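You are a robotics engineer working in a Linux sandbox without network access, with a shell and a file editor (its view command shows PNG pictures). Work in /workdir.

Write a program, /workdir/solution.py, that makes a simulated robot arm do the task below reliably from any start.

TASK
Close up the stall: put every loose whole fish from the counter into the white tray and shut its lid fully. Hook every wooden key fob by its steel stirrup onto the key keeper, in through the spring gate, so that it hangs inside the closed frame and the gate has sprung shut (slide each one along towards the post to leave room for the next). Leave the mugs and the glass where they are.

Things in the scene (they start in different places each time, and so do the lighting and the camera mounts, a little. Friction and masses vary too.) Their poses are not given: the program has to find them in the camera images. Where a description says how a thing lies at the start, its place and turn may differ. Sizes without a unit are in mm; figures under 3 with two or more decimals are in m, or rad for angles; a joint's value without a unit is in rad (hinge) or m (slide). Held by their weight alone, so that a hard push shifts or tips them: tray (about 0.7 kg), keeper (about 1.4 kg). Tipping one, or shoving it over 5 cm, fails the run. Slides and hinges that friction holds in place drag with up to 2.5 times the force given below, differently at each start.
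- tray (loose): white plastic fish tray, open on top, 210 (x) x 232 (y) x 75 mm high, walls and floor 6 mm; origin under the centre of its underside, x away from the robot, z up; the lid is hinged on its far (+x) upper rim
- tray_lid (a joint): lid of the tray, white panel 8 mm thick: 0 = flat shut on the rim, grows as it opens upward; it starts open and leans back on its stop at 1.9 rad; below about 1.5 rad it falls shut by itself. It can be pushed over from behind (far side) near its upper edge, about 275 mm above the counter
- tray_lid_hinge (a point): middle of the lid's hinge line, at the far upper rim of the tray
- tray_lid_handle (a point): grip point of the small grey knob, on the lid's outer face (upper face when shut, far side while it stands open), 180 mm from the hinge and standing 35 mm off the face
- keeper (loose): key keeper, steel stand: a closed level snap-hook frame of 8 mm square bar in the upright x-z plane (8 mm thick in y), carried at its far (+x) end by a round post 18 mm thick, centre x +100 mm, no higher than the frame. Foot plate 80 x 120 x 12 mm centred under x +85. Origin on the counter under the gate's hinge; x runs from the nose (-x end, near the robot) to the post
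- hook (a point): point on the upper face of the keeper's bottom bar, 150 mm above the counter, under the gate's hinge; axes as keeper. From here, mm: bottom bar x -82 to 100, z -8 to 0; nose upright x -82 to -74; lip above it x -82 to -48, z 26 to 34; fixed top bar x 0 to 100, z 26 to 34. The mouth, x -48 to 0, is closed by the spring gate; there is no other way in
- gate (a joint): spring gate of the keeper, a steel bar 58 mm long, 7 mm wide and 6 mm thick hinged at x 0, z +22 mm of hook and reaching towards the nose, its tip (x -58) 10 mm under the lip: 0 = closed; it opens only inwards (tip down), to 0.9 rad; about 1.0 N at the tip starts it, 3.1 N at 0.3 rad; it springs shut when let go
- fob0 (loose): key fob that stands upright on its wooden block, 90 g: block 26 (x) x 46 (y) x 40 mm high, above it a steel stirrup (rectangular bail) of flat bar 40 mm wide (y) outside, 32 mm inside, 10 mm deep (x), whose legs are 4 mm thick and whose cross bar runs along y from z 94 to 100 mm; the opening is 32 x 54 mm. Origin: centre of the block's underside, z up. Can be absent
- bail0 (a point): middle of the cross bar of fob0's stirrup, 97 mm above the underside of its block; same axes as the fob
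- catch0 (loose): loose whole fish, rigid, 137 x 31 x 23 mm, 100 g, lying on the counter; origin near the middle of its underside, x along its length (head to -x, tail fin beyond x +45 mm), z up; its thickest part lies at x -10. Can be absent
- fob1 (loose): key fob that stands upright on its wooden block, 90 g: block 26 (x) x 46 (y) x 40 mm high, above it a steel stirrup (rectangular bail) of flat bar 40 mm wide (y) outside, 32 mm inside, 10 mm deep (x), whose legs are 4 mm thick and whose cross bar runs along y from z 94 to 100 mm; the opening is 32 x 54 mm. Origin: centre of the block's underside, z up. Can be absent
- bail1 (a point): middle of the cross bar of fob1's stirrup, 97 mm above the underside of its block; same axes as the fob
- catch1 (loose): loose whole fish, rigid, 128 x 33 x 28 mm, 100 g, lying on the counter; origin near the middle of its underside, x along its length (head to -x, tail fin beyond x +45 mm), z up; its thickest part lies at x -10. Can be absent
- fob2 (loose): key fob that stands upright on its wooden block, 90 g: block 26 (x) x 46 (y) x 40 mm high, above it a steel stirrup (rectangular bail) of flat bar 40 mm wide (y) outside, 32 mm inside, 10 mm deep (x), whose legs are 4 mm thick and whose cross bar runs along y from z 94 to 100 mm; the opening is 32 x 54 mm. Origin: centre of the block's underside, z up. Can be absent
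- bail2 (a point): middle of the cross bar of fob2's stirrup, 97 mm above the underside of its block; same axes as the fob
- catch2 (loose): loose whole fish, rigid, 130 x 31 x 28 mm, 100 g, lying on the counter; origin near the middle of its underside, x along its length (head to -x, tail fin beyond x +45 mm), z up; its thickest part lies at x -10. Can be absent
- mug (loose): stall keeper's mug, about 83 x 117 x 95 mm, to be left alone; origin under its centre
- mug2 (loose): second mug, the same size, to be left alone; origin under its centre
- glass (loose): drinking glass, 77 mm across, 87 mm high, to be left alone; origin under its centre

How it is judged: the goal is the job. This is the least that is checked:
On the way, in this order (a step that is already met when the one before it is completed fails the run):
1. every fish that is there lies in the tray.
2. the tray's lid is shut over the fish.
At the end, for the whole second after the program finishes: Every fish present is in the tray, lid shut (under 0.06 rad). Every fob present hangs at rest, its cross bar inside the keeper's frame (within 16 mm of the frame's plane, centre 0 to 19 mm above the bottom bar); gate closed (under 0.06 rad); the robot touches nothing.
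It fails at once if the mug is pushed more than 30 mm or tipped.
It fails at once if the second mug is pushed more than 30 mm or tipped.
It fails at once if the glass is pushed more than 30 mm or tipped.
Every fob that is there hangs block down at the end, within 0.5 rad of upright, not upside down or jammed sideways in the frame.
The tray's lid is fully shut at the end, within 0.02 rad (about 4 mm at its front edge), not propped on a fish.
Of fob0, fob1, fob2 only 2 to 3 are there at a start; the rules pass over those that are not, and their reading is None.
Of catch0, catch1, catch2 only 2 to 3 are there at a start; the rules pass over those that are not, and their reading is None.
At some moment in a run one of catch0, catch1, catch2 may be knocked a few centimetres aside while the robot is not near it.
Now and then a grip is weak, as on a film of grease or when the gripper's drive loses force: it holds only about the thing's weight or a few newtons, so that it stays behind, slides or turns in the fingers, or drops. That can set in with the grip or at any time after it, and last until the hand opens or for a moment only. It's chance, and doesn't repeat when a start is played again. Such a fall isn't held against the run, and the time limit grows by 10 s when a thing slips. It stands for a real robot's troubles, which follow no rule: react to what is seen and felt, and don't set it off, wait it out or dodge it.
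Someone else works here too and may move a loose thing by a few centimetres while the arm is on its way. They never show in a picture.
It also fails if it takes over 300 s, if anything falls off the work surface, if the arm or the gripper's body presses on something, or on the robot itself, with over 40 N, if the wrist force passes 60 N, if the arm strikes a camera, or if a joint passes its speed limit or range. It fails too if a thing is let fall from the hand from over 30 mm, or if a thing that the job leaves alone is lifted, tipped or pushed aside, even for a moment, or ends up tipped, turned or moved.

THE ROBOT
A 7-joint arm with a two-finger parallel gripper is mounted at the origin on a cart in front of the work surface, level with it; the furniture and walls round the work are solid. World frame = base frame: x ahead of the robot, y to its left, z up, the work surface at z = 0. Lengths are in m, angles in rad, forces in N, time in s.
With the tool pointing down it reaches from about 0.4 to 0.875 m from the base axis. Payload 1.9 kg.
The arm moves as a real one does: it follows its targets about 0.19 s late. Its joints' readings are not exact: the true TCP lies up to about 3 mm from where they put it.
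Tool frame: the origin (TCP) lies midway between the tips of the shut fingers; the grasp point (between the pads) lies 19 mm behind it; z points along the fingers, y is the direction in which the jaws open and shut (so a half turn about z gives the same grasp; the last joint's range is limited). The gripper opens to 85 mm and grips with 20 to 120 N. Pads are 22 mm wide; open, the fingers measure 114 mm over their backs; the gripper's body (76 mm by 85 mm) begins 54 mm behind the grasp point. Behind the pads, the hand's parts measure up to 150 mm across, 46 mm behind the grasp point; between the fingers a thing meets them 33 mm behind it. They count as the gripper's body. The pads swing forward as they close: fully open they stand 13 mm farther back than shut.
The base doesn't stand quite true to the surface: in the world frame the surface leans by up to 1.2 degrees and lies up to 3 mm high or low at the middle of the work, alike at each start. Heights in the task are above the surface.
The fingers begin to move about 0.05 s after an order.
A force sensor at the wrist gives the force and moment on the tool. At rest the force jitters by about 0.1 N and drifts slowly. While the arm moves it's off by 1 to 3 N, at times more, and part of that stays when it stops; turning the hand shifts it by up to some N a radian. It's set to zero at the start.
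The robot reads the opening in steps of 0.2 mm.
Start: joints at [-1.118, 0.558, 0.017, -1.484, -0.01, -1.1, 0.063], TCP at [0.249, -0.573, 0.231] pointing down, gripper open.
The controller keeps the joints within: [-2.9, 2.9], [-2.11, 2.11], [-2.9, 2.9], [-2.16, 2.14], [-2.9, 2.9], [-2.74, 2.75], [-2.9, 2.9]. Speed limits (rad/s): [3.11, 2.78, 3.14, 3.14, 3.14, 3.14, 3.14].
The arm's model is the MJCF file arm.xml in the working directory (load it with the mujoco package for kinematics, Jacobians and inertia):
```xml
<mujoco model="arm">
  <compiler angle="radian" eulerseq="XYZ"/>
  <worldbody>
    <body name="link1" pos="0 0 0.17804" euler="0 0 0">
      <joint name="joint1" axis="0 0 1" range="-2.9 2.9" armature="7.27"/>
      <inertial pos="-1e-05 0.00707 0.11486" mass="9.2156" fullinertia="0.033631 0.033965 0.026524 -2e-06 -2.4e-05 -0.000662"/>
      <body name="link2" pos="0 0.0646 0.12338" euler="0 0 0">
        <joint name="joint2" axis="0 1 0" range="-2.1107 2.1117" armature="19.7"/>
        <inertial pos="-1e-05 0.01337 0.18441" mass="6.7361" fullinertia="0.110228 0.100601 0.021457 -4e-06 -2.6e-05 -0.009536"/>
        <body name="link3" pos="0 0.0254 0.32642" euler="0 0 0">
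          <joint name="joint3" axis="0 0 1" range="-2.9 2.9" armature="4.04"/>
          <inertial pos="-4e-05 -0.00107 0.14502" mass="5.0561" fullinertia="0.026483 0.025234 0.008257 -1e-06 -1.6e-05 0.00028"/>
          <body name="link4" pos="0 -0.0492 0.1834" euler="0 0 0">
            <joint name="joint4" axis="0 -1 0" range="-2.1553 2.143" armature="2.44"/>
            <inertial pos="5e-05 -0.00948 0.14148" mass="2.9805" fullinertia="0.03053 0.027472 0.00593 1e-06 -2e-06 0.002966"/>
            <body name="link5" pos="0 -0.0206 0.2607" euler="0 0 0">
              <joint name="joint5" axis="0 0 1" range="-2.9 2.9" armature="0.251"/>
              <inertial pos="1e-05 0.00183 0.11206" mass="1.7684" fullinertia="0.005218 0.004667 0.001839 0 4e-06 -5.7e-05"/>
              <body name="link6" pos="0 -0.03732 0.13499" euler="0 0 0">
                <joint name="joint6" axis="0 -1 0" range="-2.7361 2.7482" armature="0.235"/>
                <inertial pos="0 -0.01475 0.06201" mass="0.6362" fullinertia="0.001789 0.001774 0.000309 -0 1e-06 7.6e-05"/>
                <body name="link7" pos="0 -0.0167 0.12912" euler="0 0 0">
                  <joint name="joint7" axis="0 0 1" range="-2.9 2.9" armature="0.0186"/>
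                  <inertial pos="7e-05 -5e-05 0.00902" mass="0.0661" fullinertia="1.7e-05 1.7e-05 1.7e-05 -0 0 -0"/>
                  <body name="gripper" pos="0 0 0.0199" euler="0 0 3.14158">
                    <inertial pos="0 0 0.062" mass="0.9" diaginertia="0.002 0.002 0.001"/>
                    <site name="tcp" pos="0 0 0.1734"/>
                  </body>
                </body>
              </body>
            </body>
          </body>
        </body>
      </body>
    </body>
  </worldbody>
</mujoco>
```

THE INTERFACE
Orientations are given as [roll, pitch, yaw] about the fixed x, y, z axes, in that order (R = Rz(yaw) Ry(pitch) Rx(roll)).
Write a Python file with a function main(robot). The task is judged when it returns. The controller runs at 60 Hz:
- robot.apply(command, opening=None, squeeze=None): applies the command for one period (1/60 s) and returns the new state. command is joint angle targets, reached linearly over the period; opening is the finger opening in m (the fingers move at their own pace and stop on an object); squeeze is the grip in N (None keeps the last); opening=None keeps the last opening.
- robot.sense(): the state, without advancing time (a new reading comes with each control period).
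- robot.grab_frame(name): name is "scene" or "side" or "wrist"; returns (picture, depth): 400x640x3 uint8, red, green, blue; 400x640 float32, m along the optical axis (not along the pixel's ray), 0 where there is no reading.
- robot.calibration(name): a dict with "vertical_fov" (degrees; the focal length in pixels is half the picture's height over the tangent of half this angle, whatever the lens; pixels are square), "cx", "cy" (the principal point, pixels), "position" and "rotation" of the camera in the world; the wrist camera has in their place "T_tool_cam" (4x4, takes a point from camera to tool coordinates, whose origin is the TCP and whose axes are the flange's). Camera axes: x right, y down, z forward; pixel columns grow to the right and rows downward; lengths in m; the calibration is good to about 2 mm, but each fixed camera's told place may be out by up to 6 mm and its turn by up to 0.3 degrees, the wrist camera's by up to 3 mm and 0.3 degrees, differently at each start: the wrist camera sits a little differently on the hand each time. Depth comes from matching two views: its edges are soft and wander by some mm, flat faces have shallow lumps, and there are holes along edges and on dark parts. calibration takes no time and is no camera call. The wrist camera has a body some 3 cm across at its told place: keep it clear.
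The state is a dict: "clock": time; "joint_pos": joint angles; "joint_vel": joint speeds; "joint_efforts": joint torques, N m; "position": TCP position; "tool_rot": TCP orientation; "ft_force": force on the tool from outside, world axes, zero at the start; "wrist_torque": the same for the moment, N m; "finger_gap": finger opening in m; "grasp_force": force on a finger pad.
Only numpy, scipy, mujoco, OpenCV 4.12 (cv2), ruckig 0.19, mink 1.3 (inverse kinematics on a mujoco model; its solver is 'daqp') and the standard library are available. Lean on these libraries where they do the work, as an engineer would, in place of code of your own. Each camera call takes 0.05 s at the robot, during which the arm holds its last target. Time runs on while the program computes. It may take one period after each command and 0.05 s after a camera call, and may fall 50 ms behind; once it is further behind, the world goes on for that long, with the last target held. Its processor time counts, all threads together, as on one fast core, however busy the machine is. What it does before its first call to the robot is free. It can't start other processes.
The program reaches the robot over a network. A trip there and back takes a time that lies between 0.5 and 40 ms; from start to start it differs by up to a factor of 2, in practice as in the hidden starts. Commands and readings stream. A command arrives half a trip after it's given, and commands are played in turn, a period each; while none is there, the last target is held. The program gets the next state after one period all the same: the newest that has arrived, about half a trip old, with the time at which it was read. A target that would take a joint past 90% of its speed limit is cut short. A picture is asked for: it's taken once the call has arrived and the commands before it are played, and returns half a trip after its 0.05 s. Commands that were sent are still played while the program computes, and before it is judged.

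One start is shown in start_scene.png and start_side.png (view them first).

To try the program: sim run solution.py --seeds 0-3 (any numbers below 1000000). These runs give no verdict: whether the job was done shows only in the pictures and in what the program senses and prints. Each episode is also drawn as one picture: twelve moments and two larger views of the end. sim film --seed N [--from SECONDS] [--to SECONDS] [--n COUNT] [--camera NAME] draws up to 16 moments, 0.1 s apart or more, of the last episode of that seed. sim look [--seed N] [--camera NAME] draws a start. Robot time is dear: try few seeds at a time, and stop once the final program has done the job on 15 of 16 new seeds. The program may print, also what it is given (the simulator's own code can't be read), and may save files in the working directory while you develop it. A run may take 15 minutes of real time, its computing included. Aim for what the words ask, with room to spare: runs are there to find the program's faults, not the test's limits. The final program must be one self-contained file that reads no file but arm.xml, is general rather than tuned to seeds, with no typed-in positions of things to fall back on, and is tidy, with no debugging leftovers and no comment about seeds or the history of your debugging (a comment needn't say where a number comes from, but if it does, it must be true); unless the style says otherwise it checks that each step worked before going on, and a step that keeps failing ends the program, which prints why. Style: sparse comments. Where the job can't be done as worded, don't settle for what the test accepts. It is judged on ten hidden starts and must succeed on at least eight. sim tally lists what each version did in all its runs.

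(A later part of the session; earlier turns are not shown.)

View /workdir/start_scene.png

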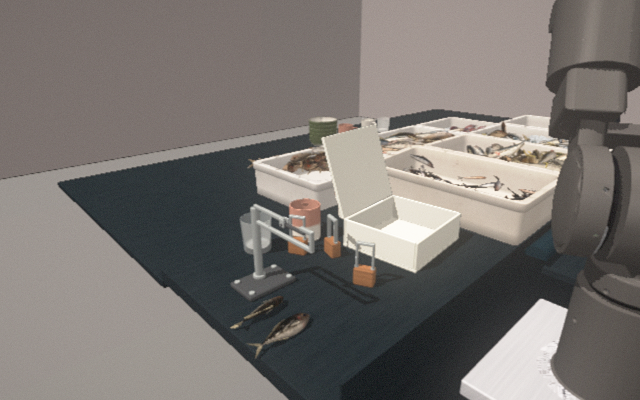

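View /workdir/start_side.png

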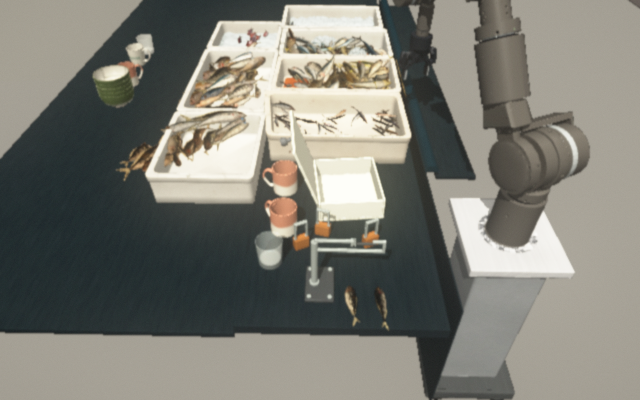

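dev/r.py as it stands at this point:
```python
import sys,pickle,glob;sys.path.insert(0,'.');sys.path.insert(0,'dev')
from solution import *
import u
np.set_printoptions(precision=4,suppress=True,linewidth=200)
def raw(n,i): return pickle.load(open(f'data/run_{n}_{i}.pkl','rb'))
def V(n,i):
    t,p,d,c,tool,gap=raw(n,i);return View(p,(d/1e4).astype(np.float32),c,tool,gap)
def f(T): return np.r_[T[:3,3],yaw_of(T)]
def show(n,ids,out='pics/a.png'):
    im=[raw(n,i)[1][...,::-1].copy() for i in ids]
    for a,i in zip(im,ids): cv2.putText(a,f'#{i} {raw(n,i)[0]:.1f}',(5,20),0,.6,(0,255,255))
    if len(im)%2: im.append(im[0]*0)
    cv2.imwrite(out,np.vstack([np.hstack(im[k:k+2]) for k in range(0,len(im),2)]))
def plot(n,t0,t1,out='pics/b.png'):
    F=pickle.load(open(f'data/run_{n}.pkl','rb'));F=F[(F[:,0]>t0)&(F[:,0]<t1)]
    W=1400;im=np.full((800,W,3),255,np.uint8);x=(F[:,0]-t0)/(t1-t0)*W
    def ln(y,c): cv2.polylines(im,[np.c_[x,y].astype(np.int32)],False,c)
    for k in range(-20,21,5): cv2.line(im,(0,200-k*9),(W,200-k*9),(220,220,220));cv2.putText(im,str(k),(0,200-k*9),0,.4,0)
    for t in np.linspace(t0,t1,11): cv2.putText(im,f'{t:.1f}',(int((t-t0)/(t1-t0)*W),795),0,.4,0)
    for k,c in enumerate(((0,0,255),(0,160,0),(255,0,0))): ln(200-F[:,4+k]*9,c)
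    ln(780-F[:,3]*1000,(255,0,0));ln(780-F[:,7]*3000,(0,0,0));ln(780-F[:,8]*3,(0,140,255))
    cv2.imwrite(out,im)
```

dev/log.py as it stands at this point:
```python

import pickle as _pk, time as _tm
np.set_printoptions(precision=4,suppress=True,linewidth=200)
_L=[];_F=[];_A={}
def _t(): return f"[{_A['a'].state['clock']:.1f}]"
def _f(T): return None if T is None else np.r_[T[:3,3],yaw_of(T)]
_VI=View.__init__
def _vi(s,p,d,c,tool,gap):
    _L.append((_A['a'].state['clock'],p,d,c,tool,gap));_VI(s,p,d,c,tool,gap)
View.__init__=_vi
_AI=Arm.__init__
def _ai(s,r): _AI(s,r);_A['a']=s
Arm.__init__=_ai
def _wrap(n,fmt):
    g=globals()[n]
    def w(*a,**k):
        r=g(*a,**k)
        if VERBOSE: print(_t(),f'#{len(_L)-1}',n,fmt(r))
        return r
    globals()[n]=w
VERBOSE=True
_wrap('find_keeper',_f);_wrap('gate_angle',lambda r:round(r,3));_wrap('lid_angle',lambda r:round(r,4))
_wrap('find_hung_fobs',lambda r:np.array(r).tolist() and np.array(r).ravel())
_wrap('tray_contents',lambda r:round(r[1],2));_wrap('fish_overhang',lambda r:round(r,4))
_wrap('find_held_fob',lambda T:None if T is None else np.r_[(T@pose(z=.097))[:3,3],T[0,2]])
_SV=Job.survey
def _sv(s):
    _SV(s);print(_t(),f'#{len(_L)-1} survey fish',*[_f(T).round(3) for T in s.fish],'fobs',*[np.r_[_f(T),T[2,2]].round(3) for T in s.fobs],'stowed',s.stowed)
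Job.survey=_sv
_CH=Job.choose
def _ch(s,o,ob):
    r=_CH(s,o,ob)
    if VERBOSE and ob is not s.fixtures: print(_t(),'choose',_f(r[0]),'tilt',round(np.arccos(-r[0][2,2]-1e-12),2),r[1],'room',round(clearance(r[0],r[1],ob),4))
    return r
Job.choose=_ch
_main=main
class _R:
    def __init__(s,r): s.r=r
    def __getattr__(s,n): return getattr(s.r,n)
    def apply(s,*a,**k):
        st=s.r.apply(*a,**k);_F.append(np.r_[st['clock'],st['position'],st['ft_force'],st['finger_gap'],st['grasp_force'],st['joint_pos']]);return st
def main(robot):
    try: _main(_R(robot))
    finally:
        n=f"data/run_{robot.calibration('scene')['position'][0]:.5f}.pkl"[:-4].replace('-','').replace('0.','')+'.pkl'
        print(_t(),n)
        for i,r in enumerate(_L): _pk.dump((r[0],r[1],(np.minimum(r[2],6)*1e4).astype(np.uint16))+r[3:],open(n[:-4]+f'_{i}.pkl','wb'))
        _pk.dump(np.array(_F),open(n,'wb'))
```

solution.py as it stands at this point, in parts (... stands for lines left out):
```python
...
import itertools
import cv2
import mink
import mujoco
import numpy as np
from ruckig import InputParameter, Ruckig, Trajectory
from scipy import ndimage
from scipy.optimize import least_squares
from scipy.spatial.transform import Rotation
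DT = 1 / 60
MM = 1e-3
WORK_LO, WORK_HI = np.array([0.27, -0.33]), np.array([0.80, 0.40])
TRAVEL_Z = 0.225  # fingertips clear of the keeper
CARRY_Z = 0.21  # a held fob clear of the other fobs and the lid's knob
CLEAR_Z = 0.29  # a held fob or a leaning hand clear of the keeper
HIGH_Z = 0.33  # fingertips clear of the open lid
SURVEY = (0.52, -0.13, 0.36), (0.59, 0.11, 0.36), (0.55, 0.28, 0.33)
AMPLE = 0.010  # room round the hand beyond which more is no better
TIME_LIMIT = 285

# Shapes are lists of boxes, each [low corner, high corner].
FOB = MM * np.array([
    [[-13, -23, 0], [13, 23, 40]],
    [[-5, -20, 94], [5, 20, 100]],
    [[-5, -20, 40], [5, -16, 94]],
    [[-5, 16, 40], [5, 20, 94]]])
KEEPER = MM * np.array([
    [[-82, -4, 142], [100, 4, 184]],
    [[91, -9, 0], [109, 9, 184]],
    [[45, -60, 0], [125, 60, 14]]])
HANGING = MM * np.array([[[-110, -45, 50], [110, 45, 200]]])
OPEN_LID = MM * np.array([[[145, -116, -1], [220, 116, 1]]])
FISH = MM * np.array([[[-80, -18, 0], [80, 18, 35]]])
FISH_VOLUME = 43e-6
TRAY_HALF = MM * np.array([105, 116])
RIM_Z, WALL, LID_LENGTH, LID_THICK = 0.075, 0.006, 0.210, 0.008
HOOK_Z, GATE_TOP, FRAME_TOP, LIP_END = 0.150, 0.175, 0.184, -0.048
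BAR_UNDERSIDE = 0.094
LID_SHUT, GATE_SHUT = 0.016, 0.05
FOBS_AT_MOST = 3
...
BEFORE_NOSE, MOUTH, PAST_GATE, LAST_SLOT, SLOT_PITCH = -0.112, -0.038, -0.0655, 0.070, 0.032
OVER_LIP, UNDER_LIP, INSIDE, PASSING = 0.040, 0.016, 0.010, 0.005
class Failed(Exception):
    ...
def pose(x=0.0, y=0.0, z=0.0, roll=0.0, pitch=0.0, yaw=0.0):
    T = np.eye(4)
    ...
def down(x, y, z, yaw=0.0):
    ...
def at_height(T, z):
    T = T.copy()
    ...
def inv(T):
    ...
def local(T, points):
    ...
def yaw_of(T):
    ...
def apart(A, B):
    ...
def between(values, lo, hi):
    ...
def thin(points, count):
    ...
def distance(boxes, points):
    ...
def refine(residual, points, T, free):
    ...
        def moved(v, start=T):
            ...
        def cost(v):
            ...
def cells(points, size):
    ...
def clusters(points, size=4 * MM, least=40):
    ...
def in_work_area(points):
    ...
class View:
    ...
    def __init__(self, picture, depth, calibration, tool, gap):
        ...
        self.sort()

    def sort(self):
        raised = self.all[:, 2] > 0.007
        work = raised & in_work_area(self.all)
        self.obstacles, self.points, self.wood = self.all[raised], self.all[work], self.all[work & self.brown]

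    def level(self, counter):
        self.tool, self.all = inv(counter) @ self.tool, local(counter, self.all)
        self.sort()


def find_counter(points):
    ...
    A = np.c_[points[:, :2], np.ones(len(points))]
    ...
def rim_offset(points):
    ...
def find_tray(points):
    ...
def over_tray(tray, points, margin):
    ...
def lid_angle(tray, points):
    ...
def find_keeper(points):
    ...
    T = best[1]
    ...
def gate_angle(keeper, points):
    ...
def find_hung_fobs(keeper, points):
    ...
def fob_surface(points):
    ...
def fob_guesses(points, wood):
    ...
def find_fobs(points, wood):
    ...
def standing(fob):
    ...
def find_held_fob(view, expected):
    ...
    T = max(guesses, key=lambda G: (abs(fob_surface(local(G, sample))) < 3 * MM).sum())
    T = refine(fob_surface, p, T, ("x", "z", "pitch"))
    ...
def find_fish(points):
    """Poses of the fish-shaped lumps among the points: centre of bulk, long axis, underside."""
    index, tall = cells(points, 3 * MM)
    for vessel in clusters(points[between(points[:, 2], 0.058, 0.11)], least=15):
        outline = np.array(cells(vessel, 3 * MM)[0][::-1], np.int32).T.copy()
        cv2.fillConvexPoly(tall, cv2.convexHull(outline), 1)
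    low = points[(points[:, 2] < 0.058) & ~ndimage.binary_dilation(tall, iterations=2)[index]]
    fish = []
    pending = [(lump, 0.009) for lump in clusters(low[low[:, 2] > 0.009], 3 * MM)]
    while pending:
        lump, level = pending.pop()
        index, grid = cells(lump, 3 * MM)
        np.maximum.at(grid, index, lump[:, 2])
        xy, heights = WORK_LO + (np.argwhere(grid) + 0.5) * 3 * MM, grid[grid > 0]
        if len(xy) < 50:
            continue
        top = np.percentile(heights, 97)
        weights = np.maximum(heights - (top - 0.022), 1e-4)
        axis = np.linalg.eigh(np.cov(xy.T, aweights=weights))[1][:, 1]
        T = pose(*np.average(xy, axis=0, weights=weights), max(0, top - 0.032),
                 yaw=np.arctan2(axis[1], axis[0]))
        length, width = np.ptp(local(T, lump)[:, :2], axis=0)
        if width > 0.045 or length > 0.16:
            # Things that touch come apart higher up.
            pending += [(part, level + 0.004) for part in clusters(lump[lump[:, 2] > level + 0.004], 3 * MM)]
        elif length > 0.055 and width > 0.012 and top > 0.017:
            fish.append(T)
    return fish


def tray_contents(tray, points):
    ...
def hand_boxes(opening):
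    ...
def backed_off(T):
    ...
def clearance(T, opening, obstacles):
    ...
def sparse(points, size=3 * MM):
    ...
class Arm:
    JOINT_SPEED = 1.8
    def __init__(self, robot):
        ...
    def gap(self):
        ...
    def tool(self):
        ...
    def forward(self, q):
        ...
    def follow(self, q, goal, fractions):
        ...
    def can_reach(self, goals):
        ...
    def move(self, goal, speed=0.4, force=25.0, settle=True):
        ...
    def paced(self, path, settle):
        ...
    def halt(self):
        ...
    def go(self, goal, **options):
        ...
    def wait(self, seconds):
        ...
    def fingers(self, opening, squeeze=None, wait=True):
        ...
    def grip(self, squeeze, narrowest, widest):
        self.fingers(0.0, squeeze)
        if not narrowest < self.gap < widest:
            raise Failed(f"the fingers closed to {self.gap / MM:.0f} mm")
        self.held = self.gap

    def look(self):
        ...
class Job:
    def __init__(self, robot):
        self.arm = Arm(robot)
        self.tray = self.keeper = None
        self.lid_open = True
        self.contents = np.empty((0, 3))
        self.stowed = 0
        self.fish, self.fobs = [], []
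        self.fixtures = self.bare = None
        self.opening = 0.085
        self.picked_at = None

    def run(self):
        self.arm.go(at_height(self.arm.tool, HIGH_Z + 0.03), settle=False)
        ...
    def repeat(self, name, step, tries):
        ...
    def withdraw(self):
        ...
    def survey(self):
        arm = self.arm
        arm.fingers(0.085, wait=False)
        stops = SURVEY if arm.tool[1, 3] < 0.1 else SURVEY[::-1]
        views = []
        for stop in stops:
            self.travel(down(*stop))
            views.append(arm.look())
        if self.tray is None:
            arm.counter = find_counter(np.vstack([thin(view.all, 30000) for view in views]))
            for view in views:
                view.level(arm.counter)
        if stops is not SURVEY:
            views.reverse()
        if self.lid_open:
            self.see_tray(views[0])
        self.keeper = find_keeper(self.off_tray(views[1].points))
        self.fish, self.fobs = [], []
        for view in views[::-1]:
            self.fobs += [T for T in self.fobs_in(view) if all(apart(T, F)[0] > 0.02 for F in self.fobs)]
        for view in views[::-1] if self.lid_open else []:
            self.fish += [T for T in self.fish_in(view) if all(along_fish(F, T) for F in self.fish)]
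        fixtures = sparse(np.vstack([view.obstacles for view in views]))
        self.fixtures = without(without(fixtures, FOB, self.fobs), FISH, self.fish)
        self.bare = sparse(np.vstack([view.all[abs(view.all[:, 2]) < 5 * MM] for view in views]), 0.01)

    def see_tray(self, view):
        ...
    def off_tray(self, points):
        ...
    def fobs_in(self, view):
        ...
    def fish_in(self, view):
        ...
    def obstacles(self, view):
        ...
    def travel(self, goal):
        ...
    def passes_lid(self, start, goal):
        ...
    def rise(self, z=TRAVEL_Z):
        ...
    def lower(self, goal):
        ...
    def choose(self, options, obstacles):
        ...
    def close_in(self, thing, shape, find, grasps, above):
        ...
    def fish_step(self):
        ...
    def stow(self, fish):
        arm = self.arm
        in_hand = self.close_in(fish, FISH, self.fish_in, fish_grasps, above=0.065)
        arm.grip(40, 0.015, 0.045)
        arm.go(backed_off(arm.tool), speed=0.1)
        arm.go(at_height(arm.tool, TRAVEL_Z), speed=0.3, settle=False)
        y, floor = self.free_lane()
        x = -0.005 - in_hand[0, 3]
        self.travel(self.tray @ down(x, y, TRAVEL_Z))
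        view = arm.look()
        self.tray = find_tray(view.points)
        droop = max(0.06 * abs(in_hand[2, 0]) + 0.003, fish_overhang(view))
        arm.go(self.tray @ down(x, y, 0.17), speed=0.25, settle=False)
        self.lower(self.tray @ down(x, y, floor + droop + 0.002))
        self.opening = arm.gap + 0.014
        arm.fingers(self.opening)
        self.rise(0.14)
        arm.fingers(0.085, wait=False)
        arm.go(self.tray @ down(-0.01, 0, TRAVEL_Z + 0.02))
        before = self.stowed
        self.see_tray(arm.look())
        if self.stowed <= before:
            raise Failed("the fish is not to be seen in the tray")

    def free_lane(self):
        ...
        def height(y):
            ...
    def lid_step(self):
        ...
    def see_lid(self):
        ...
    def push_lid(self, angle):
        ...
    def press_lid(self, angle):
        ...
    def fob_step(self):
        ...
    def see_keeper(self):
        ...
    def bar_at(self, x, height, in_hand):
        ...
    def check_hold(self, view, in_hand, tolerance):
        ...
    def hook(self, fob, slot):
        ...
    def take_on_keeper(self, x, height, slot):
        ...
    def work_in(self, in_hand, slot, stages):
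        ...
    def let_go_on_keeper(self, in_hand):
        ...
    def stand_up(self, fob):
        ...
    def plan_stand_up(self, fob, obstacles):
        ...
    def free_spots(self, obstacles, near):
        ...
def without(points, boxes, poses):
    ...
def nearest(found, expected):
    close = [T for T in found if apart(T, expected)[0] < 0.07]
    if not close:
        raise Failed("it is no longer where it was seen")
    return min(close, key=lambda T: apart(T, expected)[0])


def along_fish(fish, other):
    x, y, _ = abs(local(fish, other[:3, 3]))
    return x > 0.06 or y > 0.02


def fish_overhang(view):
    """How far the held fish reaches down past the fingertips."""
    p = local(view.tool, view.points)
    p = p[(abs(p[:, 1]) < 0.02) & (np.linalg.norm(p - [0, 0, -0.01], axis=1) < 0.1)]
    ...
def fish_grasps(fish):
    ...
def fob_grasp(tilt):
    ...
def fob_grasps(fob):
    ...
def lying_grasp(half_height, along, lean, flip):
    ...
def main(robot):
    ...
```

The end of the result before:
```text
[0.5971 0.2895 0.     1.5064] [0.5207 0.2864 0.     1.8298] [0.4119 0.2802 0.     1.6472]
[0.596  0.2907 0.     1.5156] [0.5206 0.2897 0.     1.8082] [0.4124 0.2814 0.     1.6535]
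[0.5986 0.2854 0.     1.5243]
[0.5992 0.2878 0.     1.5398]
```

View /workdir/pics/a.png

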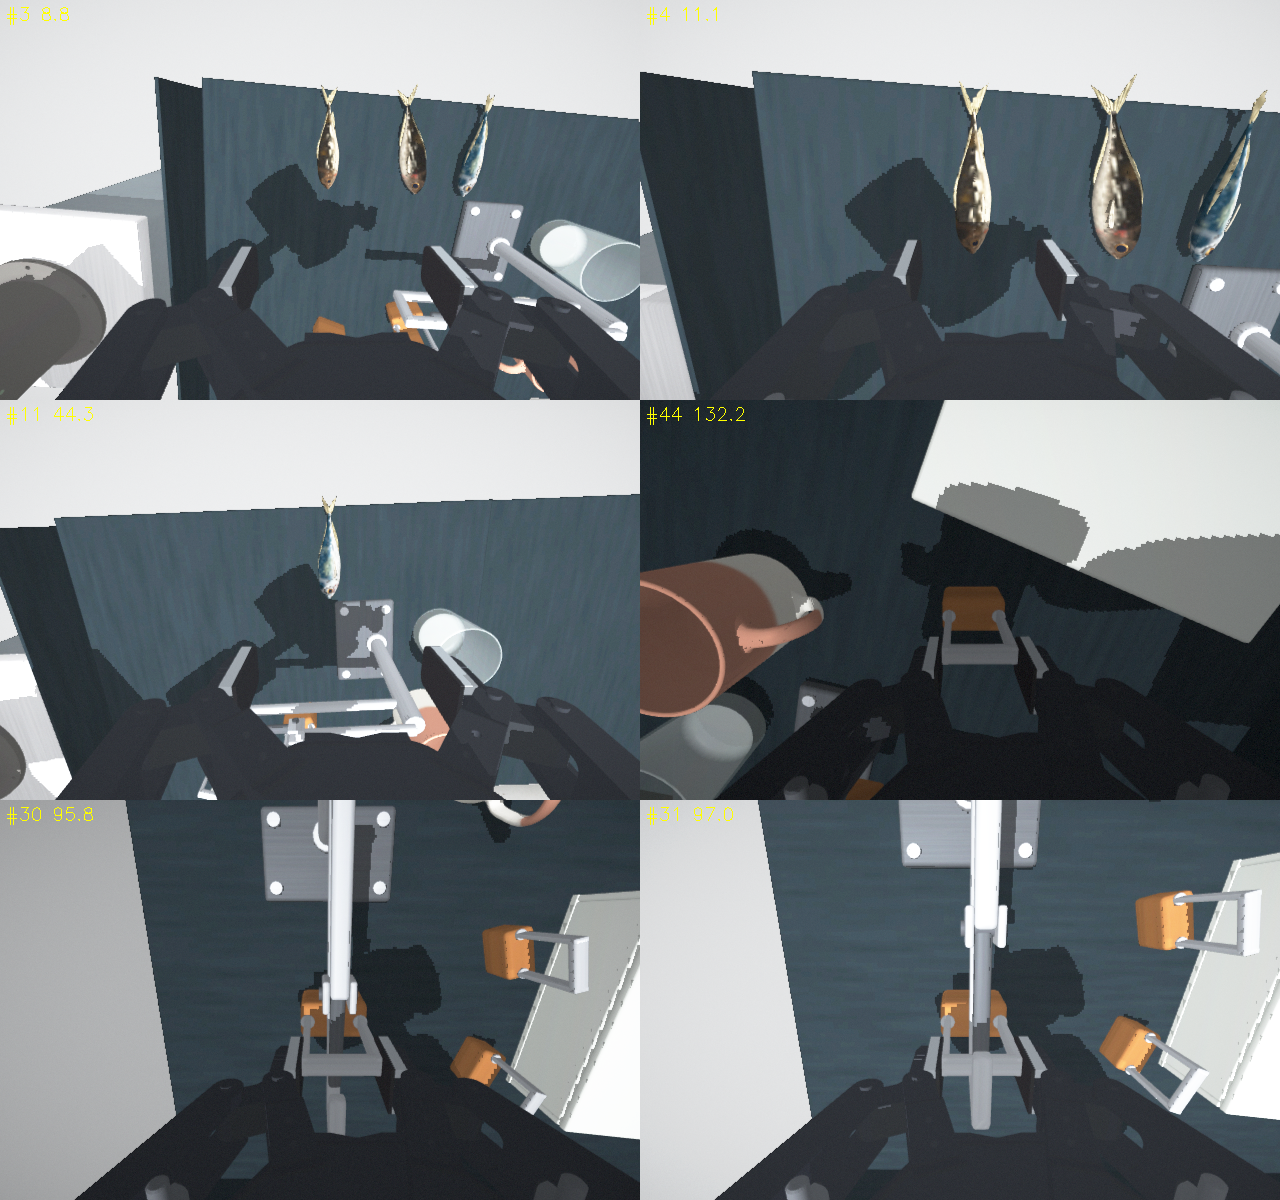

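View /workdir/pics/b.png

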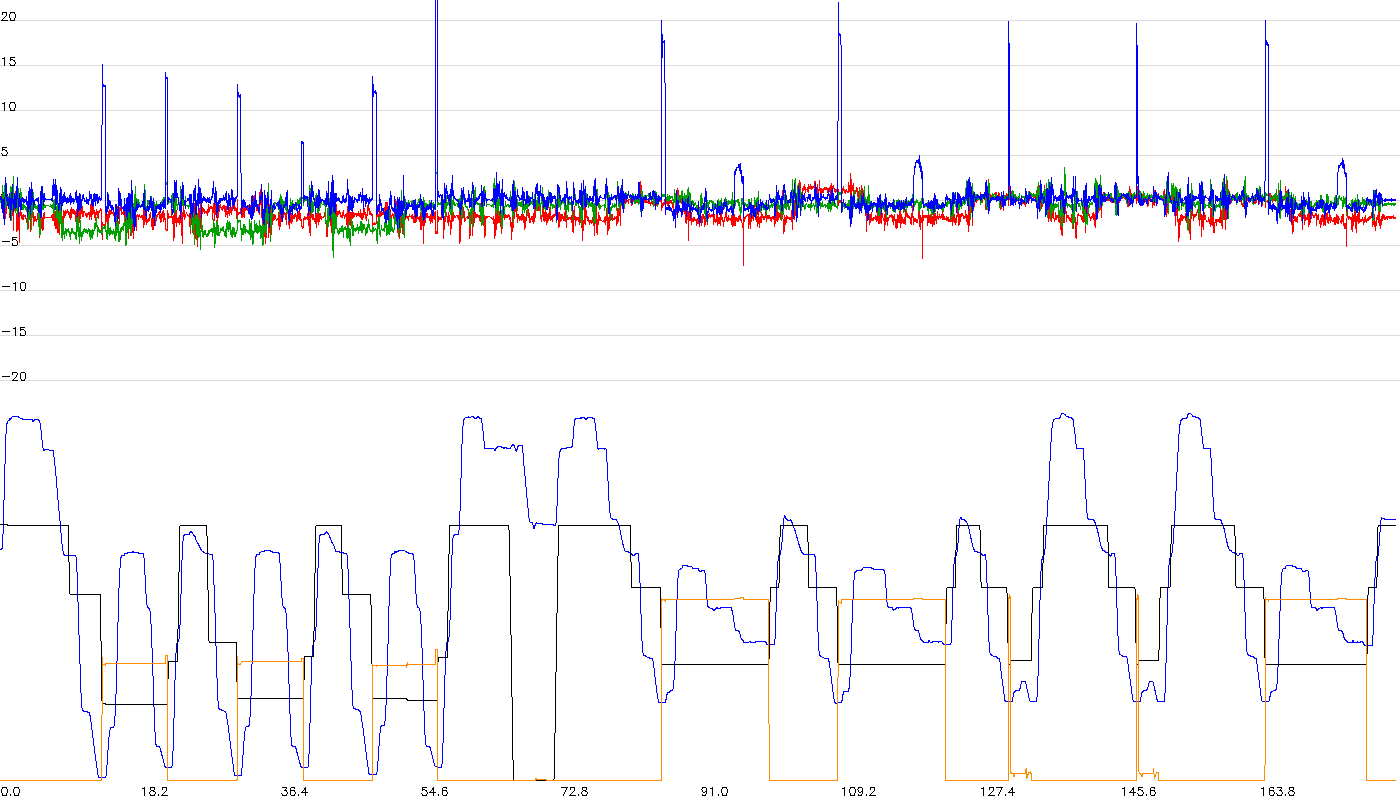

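```bash
cd /workdir; python -c "
import sys;sys.path.insert(0,'dev')
from r import *
plot('05643',130,135,'pics/a.png');plot('05643',94,100)
cv2.imwrite('pics/a.png',np.vstack([cv2.imread('pics/a.png'),cv2.imread('pics/b.png')]))
v=V('05643',3);T=[T for T in find_fish(v.points)][2];G=fish_grasps(T)[0][0]
for G,o,_ in fish_grasps(T)[::30]:
  ob=without(sparse(v.obstacles),FISH,[T]);d=distance(hand_boxes(.062),local(G,ob));i=np.argsort(d)[:6];print(f(G),d[i]);print(local(v.tool,ob[i]))
"
```

View /workdir/pics/a.png

```text
[0.4119 0.2802 0.003  1.6472] [0.0412 0.0413 0.0417 0.0419 0.042  0.042 ]
[[0.0331 0.0984 0.2111]
 [0.0319 0.0985 0.211 ]
 [0.0323 0.1023 0.2073]
 [0.0381 0.0993 0.2113]
 [0.0379 0.0974 0.2132]
 [0.0406 0.1001 0.2106]]
[ 0.4119  0.2802  0.003  -1.4944] [0.0367 0.0368 0.0369 0.0373 0.0374 0.0375]
[[-0.0856  0.0604  0.042 ]
 [-0.0849  0.0611  0.0646]
 [-0.0847  0.0613  0.0564]
 [-0.0861  0.0609  0.0732]
 [-0.0853  0.0615  0.0692]
 [-0.085   0.0619  0.0674]]
```

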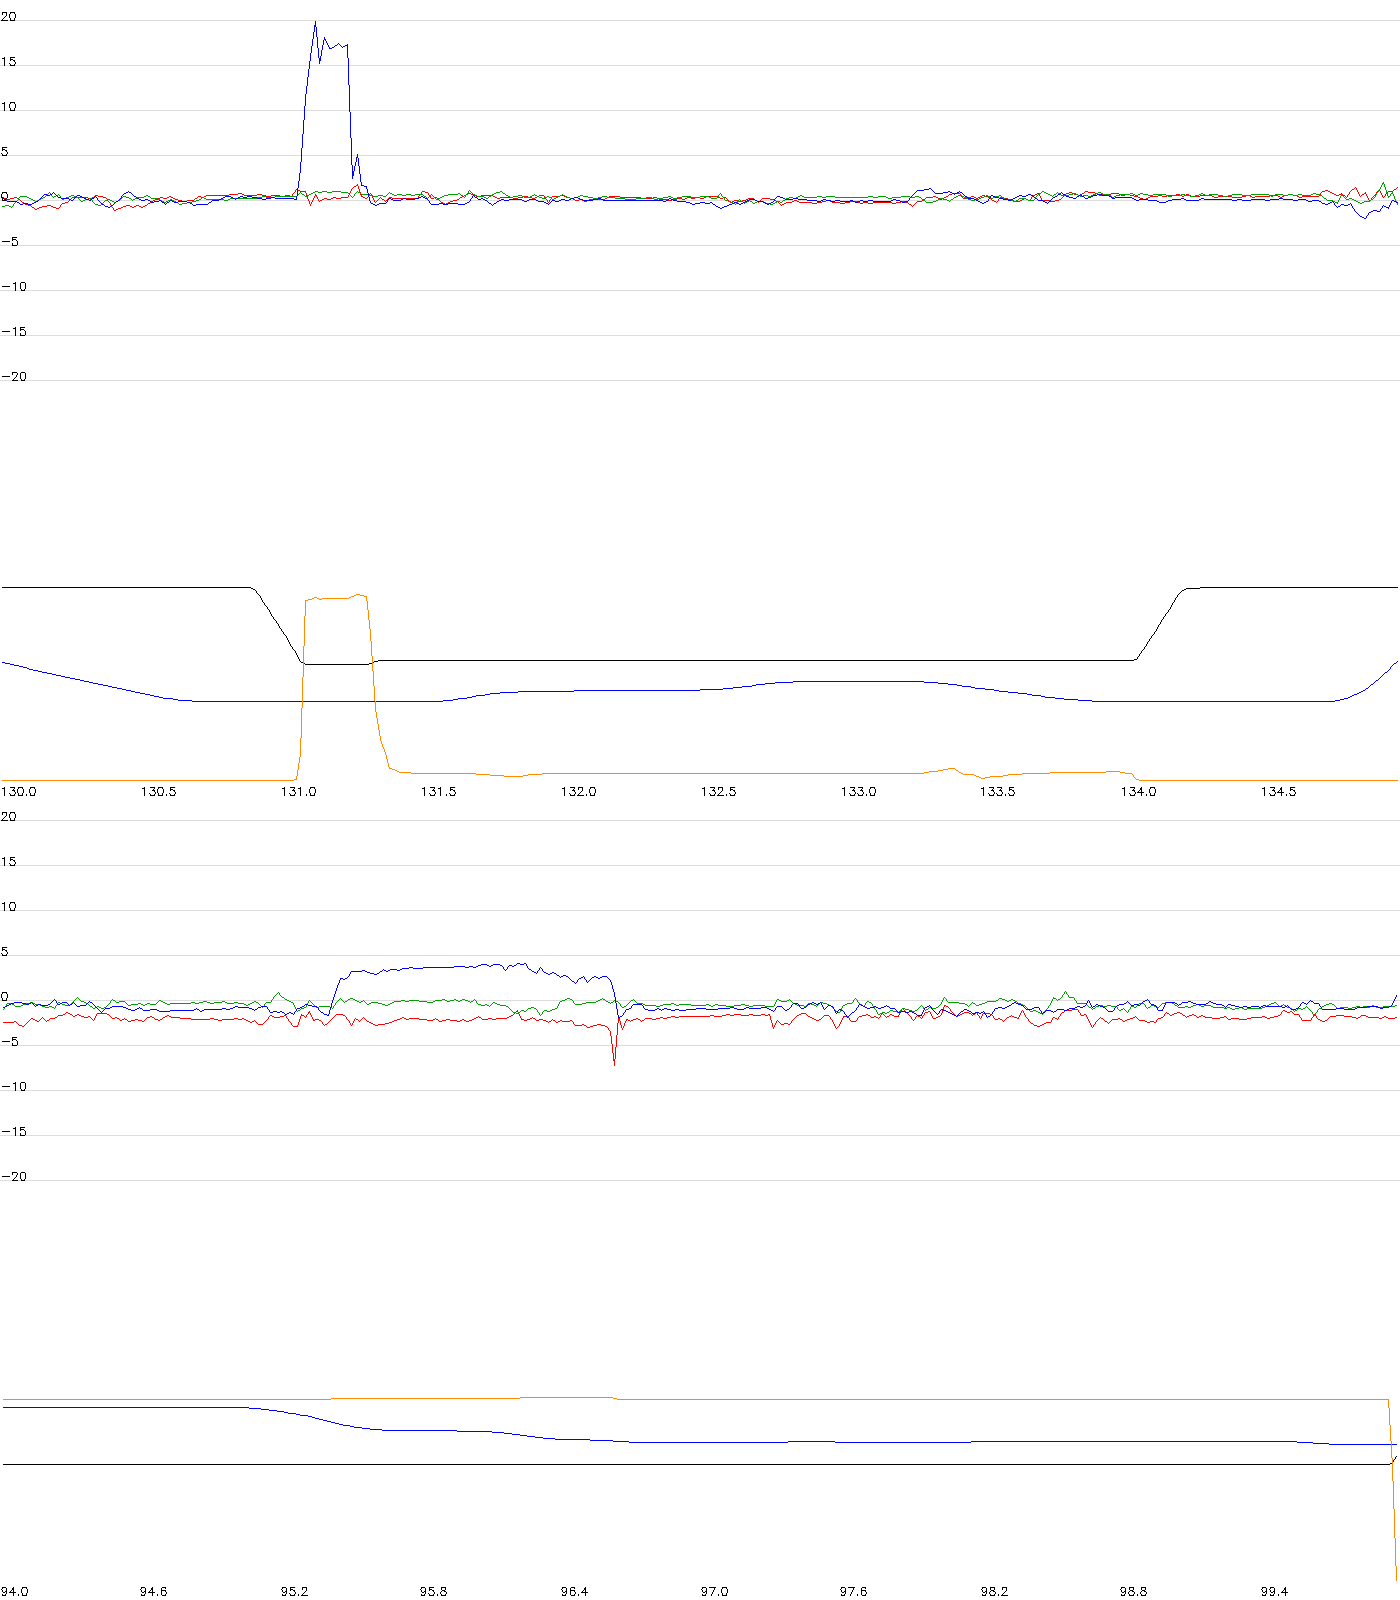

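```bash
cd /workdir; python -c "
import sys;sys.path.insert(0,'dev')
from r import *
vs=[V('05643',i) for i in range(3)];C=find_counter(np.vstack([thin(v.all,30000) for v in vs]));print(C[2])
for v in vs:v.level(C)
fish=find_fish(V('05643',3).points)
for T in fish:
 for v in vs:
  G=fish_grasps(T)[0][0]
  ob=without(sparse(v.obstacles),FISH,fish);d=distance(hand_boxes(.062),local(G,ob));i=np.argsort(d)[:4];print(f(G),d[i],ob[i[2]],local(v.tool,ob[i[2]]))
for i in (3,4,5,6,14,24,25):
  v=V('05643',i);a=v.all[in_work_area(v.all)&(abs(v.all[:,2])<.005)];a=a[np.linalg.norm(a[:,:2]-v.tool[:2,3],axis=1)<.1];print(i,len(a) and np.median(a[:,2]))
  if i in(5,6,14):
    T=find_tray(v.points);p=local(T,v.points);print(np.percentile(p[(abs(rim_offset(p))<.002)&between(p[:,2],.068,.082),2],[25,50,75]),np.percentile(p[over_tray(T,v.points,-.01),2],[10,25,50]))
"
```

```text
[ 0.0119 -0.002   0.9999 -0.0046]
[0.5971 0.2895 0.003  1.5064] [-0.      0.0009  0.0014  0.0038] [0.5513 0.3057 0.0112] [ 0.0305 -0.4352  0.3483]
[0.5971 0.2895 0.003  1.5064] [0.042  0.0423 0.0425 0.0425] [0.645  0.2322 0.0087] [ 0.0541 -0.1249  0.3494]
[0.5971 0.2895 0.003  1.5064] [0.0407 0.0407 0.0419 0.0419] [0.6452 0.2328 0.0103] [0.0946 0.0448 0.3177]
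[0.5207 0.2864 0.003  1.8298] [-0.0012  0.006   0.0072  0.0078] [0.4932 0.2947 0.0123] [-0.0276 -0.4241  0.3479]
[0.5207 0.2864 0.003  1.8298] [0.0451 0.0459 0.0462 0.0465] [0.4912 0.1739 0.1788] [-0.1015 -0.0664  0.1808]
[0.5207 0.2864 0.003  1.8298] [0.0438 0.0441 0.0446 0.0446] [0.489  0.1752 0.1794] [-0.0635  0.1026  0.1503]
[0.4119 0.2802 0.003  1.6472] [-0.0053 -0.0036 -0.0021 -0.0018] [0.4538 0.2735 0.0117] [-0.0669 -0.4028  0.3488]
[0.4119 0.2802 0.003  1.6472] [0.0193 0.0223 0.0254 0.0313] [0.3762 0.315  0.0088] [-0.2148 -0.2076  0.3519]
[0.4119 0.2802 0.003  1.6472] [0.0557 0.056  0.0564 0.0567] [0.4835 0.1746 0.1759] [-0.069   0.1032  0.1539]
3 -0.0008546573478912924
4 -0.0013080863372826256
5 0.0015131993568009091
[0.0747 0.0756 0.0763] [0.0072 0.0074 0.0079]
6 0.0047654729285436775
[0.0753 0.0759 0.0764] [0.0071 0.0074 0.0077]
14 0.004855103219440953
[0.0753 0.0759 0.0765] [0.0072 0.0075 0.0079]
24 1.3218274361899035e-05
25 -0.00013463281512362426
```

```bash
cd /workdir; python - <<'E'
s=open('solution.py').read()
def rep(a,b):
    global s
    assert s.count(a)==1,(s.count(a),a);s=s.replace(a,b)
rep('''        self.fish, self.fobs = [], []
        for view in views[::-1]:
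            self.fobs += [T for T in self.fobs_in(view) if all(apart(T, F)[0] > 0.02 for F in self.fobs)]
        for view in views[::-1] if self.lid_open else []:
            self.fish += [T for T in self.fish_in(view) if all(along_fish(F, T) for F in self.fish)]
        fixtures = sparse(np.vstack([view.obstacles for view in views]))
''','''        self.fobs = gather(views, self.fobs_in, FOB)
        self.fish = gather(views, self.fish_in, FISH) if self.lid_open else []
        fixtures = sparse(np.vstack([view.obstacles[view.aside(view.obstacles) < 0.22] for view in views]))
''')
rep('''    def level(self, counter):''','''    def aside(self, points):
        return abs(points[..., 1] - self.tool[1, 3])

    def level(self, counter):''')
rep('''def along_fish(fish, other):
    x, y, _ = abs(local(fish, other[:3, 3]))
    return x > 0.06 or y > 0.02
''','''def gather(views, find, shape):
    """Each thing once, as seen in the view most nearly over it."""
    sightings = [(view.aside(T[:3, 3]), T) for view in views for T in find(view)]
    things = []
    for aside, T in sorted(sightings, key=lambda sighting: sighting[0]):
        core = (T @ pose(z=0.02))[None, :3, 3]
        if aside < 0.25 and all(distance(shape, local(known, core))[0] > 0 for known in things):
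            things.append(T)
    return things
''')
rep("        if len(xy) < 50:","        if len(xy) * (3 * MM) ** 2 < (11e-4 if level < 0.01 else 6e-4):")
rep("elif length > 0.055 and width > 0.012 and top > 0.017:","elif length > max(0.055, 2 * width) and width > 0.012 and top > 0.017:")
rep('''        self.fingers(0.0, squeeze)
        if not narrowest < self.gap < widest:
            raise Failed(f"the fingers closed to {self.gap / MM:.0f} mm")
        self.held = self.gap
''','''        """Close on a thing of the expected width; a grip that feels weak is taken again."""
        for _ in range(4):
            self.fingers(0.0, squeeze)
            if not narrowest < self.gap < widest:
                raise Failed(f"the fingers closed to {self.gap / MM:.0f} mm")
            if self.state["grasp_force"] > WEAK_GRIP:
                self.held = self.gap
                return
            print(f"{self.state['clock']:.0f} s: the grip feels weak, gripping again")
            self.fingers(self.gap + 0.012)
        raise Failed("the grip stays weak")
''')
rep("TIME_LIMIT = 285\n","WEAK_GRIP = 12.0\nTIME_LIMIT = 285\n")
rep("floor + droop + 0.002","floor + droop + 0.006")
open('solution.py','w').write(s)
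s=open('dev/log.py').read()
s=s.replace("VERBOSE=True","VERBOSE=False")
s=s.replace("        _pk.dump(np.array(_F),open(n,'wb'))","""        F=np.array(_F);_pk.dump(F,open(n,'wb'))
        w=(F[:,8]>.3)&(F[:,8]<12);l,k=ndimage.label(w)
        for j in range(1,k+1):
            i=np.flatnonzero(l==j)
            if len(i)>5: print('weak',F[i[0],0].round(2),F[i[-1],0].round(2),'pos',F[i[0],1:4],'N',np.median(F[i,8]).round(1),'gap',F[i[0],7].round(4),F[i[-1],7].round(4))""")
s=s.replace("_CH=Job.choose","""_SK=Job.see_keeper
def _sk(s):
    r=_SK(s);print(_t(),f'#{len(_L)-1} keeper',_f(s.keeper),np.array(r[0]).ravel(),round(r[1],3));return r
Job.see_keeper=_sk
_SL=Job.see_lid
def _sl(s):
    r=_SL(s);print(_t(),f'#{len(_L)-1} lid',round(r,4),_f(s.tray));return r
Job.see_lid=_sl
_CH=Job.choose""")
s=s.replace("if VERBOSE and ob is not s.fixtures:","if ob is not s.fixtures and (VERBOSE or r[0][2,2]>-.999 or r[1]<.06 or clearance(r[0],r[1],ob)<.012):")
open('dev/log.py','w').write(s)
E
cat solution.py dev/log.py > dev/run.py; sim run dev/run.py --seeds 1-4
```

```text
seed 1: ran (131.05 s, 2.42 s of it while the program computed)
  peaks (forces smoothed over 0.04 s; joint_speed as a share of its limit): {'wrist_N': 25.41, 'joint_speed': 0.55}; upsets: ['catch1 knocked at 44.2 s']
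  printed:
    [6.0] #2 survey fish [0.419 0.288 0.    1.445] [0.496 0.295 0.    1.487] fobs [0.453 0.097 0.    1.495 1.   ] [0.613 0.063 0.    1.308 1.   ] stowed 0
    found 2 fish and 2 fobs
    [44.8] #13 survey fish fobs [ 0.453  0.096 -0.     1.527  1.   ] [0.611 0.062 0.    1.289 1.   ] stowed 2
    [47.2] #14 lid 1.884 [ 0.4899 -0.1004  0.      0.1033]
    [55.5] #15 lid 0.0007 [ 0.4899 -0.1004  0.      0.1033]
    [59.4] #18 survey fish fobs [ 0.453  0.096 -0.     1.537  1.   ] [ 0.612  0.063 -0.     1.318  1.   ] stowed 2
    [61.1] #19 keeper [ 0.5198  0.1877 -0.0006  0.0163] [] -0.001
    68 s, hooking the fobs: the hand ran into something
    [76.6] #24 survey fish fobs [ 0.454  0.096 -0.     1.48   1.   ] [0.611 0.062 0.    1.306 1.   ] stowed 2
    [78.2] #25 keeper [ 0.5197  0.1877 -0.0006  0.0164] [] -0.007
    [101.4] #34 keeper [ 0.5191  0.1882 -0.0006  0.0156] [0.071  0.0007] -0.005
    [123.8] #43 keeper [ 0.5194  0.1878 -0.0007  0.0153] [0.0706 0.0009 0.0413 0.0007] -0.003
    [128.2] #46 survey fish fobs stowed 2
    done
    [129.7] data/run_04029.pkl
    weak 50.82 51.12 pos [ 0.6713 -0.0244  0.2546] N 0.4 gap 0.0 0.0
    weak 67.7 69.83 pos [0.4558 0.0998 0.076 ] N 4.7 gap 0.0398 0.04
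seed 2: ran (100.69 s, 4.67 s of it while the program computed)
  peaks (forces smoothed over 0.04 s; joint_speed as a share of its limit): {'wrist_N': 12.94, 'joint_speed': 0.44}; upsets: ['catch0 was moved 19 mm at 10.1 s', 'catch2 knocked at 58.8 s']
  printed:
    [6.0] #2 survey fish [0.502 0.276 0.    1.679] [0.615 0.289 0.    1.95 ] [0.402 0.291 0.    1.623] fobs [ 0.419  0.057 -0.     1.741  1.   ] [ 0.6    0.002 -0.     1.426  1.   ] [ 0.463 -0.01  -0.     1.405  1.   ] stowed 0
    found 3 fish and 3 fobs
    42 s, stowing the fish: the fish is not to be seen in the tray
    [47.2] #13 survey fish [0.615 0.29  0.    1.938] fobs [ 0.419  0.057 -0.     1.823  1.   ] [ 0.601  0.001 -0.     1.388  1.   ] [ 0.463 -0.01  -0.     1.379  1.   ] stowed 2
    65 s, stowing the fish: the fish is not to be seen in the tray
    [69.9] #20 survey fish fobs [ 0.42   0.057 -0.     1.82   1.   ] [ 0.601  0.002 -0.     1.403  1.   ] [ 0.463 -0.011 -0.     1.393  1.   ] stowed 2
    [73.6] #23 survey fish fobs [ 0.418  0.061 -0.     1.84   1.   ] [ 0.601  0.002 -0.     1.406  1.   ] [ 0.463 -0.01  -0.001  1.379  1.   ] stowed 2
    74 s, stowing the fish: only 2 of 3 fish are in the tray, and no other is in sight
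    [78.0] #26 survey fish fobs [ 0.419  0.058 -0.     1.749  1.   ] [ 0.601  0.002 -0.     1.399  1.   ] [ 0.463 -0.01  -0.     1.382  1.   ] stowed 2
    [81.7] #29 survey fish fobs [ 0.418  0.06  -0.     1.802  1.   ] [ 0.601  0.002 -0.     1.402  1.   ] [ 0.463 -0.01  -0.001  1.384  1.   ] stowed 2
    82 s, stowing the fish: only 2 of 3 fish are in the tray, and no other is in sight
    [86.4] #32 survey fish fobs [ 0.418  0.06  -0.001  1.823  1.   ] [ 0.6    0.002 -0.     1.383  1.   ] [ 0.463 -0.01  -0.     1.396  1.   ] stowed 2
    [90.2] #35 survey fish fobs [ 0.418  0.06  -0.     1.799  1.   ] [ 0.6    0.002 -0.     1.411  1.   ] [ 0.463 -0.01  -0.001  1.37   1.   ] stowed 2
    90 s, stowing the fish: only 2 of 3 fish are in the tray, and no other is in sight
    [94.6] #38 survey fish fobs [ 0.418  0.061 -0.     1.789  1.   ] [ 0.6    0.002 -0.     1.409  1.   ] [ 0.463 -0.01  -0.     1.406  1.   ] stowed 2
    [98.3] #41 survey fish fobs [ 0.418  0.06  -0.     1.803  1.   ] [ 0.6    0.002 -0.     1.385  1.   ] [ 0.463 -0.01  -0.     1.378  1.   ] stowed 2
    98 s, stowing the fish: only 2 of 3 fish are in the tray, and no other is in sight
    stopped: stowing the fish failed 6 times, last because only 2 of 3 fish are in the tray, and no other is in sight
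    [99.4] data/run_06121.pkl
seed 3: ran (200.81 s, 3.94 s of it while the program computed)
  peaks (forces smoothed over 0.04 s; joint_speed as a share of its limit): {'wrist_N': 30.2, 'joint_speed': 0.56}; upsets: ['catch0 was moved 25 mm at 7.4 s', 'catch2 knocked at 41.1 s']
  printed:
    [6.0] #2 survey fish [0.425 0.284 0.    1.712] [0.614 0.292 0.    1.741] fobs [ 0.476  0.093 -0.     1.433  1.   ] [ 0.591  0.048 -0.     1.612  1.   ] stowed 0
    found 2 fish and 2 fobs
    [46.1] #13 survey fish fobs [ 0.476  0.093 -0.     1.439  1.   ] [ 0.591  0.048 -0.     1.567  1.   ] stowed 2
    [48.6] #14 lid 1.884 [ 0.5005 -0.1293  0.      0.0186]
    [56.8] #15 lid 0.0001 [ 0.5005 -0.1293  0.      0.0186]
    [60.7] #18 survey fish fobs [ 0.476  0.093 -0.     1.454  1.   ] [ 0.592  0.048 -0.001  1.677  1.   ] stowed 2
    [62.3] #19 keeper [ 0.5309  0.1698 -0.0012  0.0696] [] -0.003
    69 s, hooking the fobs: the hand ran into something
    [77.7] #24 survey fish fobs [ 0.477  0.093 -0.     1.457  1.   ] [ 0.591  0.048 -0.     1.644  1.   ] stowed 2
    [79.4] #25 keeper [ 0.5311  0.1696 -0.001   0.0698] [] -0.001
    87 s, hooking the fobs: the fob has moved in the fingers by 12 mm and 0.01 rad
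    [95.0] #31 survey fish fobs [0.477 0.092 0.    1.447 1.   ] [ 0.591  0.047 -0.     1.621  1.   ] stowed 2
    [96.7] #32 keeper [ 0.5306  0.1697 -0.0012  0.0707] [] -0.015
    104 s, hooking the fobs: the hand ran into something
    [112.1] #37 survey fish fobs [ 0.477  0.092 -0.     1.45   1.   ] [ 0.592  0.048 -0.     1.616  1.   ] stowed 2
    [113.8] #38 keeper [ 0.5313  0.1697 -0.001   0.071 ] [] -0.006
    121 s, hooking the fobs: the hand ran into something
    [129.3] #43 survey fish fobs [0.477 0.09  0.    1.452 1.   ] [ 0.591  0.048 -0.     1.634  1.   ] stowed 2
    [130.9] #44 keeper [ 0.5308  0.1696 -0.0011  0.0698] [] -0.005
    138 s, hooking the fobs: the hand ran into something
    [146.5] #49 survey fish fobs [ 0.478  0.089 -0.     1.433  1.   ] [ 0.592  0.047 -0.     1.627  1.   ] stowed 2
    [148.1] #50 keeper [ 0.5311  0.1697 -0.001   0.0713] [] -0.002
    [171.3] #59 keeper [ 0.5317  0.1701 -0.0013  0.0719] [0.0696 0.0009] -0.005
    [193.5] #68 keeper [ 0.5315  0.1699 -0.0013  0.0708] [0.0699 0.0009 0.038  0.0008] -0.008
    [197.9] #71 survey fish fobs stowed 2
    done
    [199.5] data/run_05171.pkl
    weak 52.23 52.42 pos [ 0.685  -0.0699  0.2573] N 0.3 gap 0.0 0.0
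    weak 85.98 87.86 pos [0.4763 0.0966 0.0775] N 9.5 gap 0.0398 0.0386
    weak 87.96 88.66 pos [0.4782 0.097  0.0948] N 9.5 gap 0.0394 0.0398
seed 4: ran (149.24 s, 2.69 s of it while the program computed)
  peaks (forces smoothed over 0.04 s; joint_speed as a share of its limit): {'wrist_N': 18.44, 'joint_speed': 0.43}
  printed:
    [5.9] #2 survey fish [0.597 0.283 0.    1.566] [0.402 0.285 0.    1.447] [0.514 0.285 0.    1.652] fobs [0.661 0.08  0.    1.498 1.   ] [ 0.424  0.075 -0.     1.581  1.   ] [0.516 0.055 0.    1.488 1.   ] stowed 0
    found 3 fish and 3 fobs
    [43.0] choose [0.5983 0.2815 0.003  1.5559] tilt 0.0 0.062 room 0.0106
    [62.2] #17 survey fish fobs [0.659 0.08  0.    1.489 1.   ] [ 0.423  0.077 -0.     1.501  1.   ] [ 0.516  0.056 -0.     1.512  1.   ] stowed 3
    [64.7] #18 lid 1.8875 [ 0.4809 -0.1209  0.      0.1098]
    [73.0] #19 lid 0.001 [ 0.4809 -0.1209  0.      0.1098]
    [77.0] #22 survey fish fobs [ 0.664  0.08  -0.     1.484  1.   ] [ 0.423  0.079 -0.     1.544  1.   ] [ 0.516  0.055 -0.     1.54   1.   ] stowed 3
    [78.9] #23 keeper [ 0.4911  0.1636 -0.0001 -0.114 ] [] -0.002
    [101.9] #32 keeper [ 0.491   0.1644 -0.0004 -0.113 ] [0.0708 0.0006] 0.002
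    [124.3] #41 keeper [ 0.492   0.1639 -0.0003 -0.1137] [0.0706 0.0007 0.0405 0.0005] -0.001
    [146.4] #50 keeper [ 0.4921  0.1639 -0.0003 -0.1164] [0.0709 0.0005 0.0404 0.0003 0.0109 0.0004] 0.003
    done
    [147.9] data/run_04538.pkl
    weak 68.41 68.58 pos [ 0.6594 -0.0433  0.2521] N 0.3 gap 0.0 0.0
    weak 134.84 134.93 pos [0.379  0.1032 0.2085] N 8.6 gap 0.0398 0.0398
seed 1 drawn, picture: /workdir/pics/film_12_1.png
seed 2 drawn, picture: /workdir/pics/film_12_2.png
seed 3 drawn, picture: /workdir/pics/film_12_3.png
seed 4 drawn, picture: /workdir/pics/film_12_4.png
4 run
```

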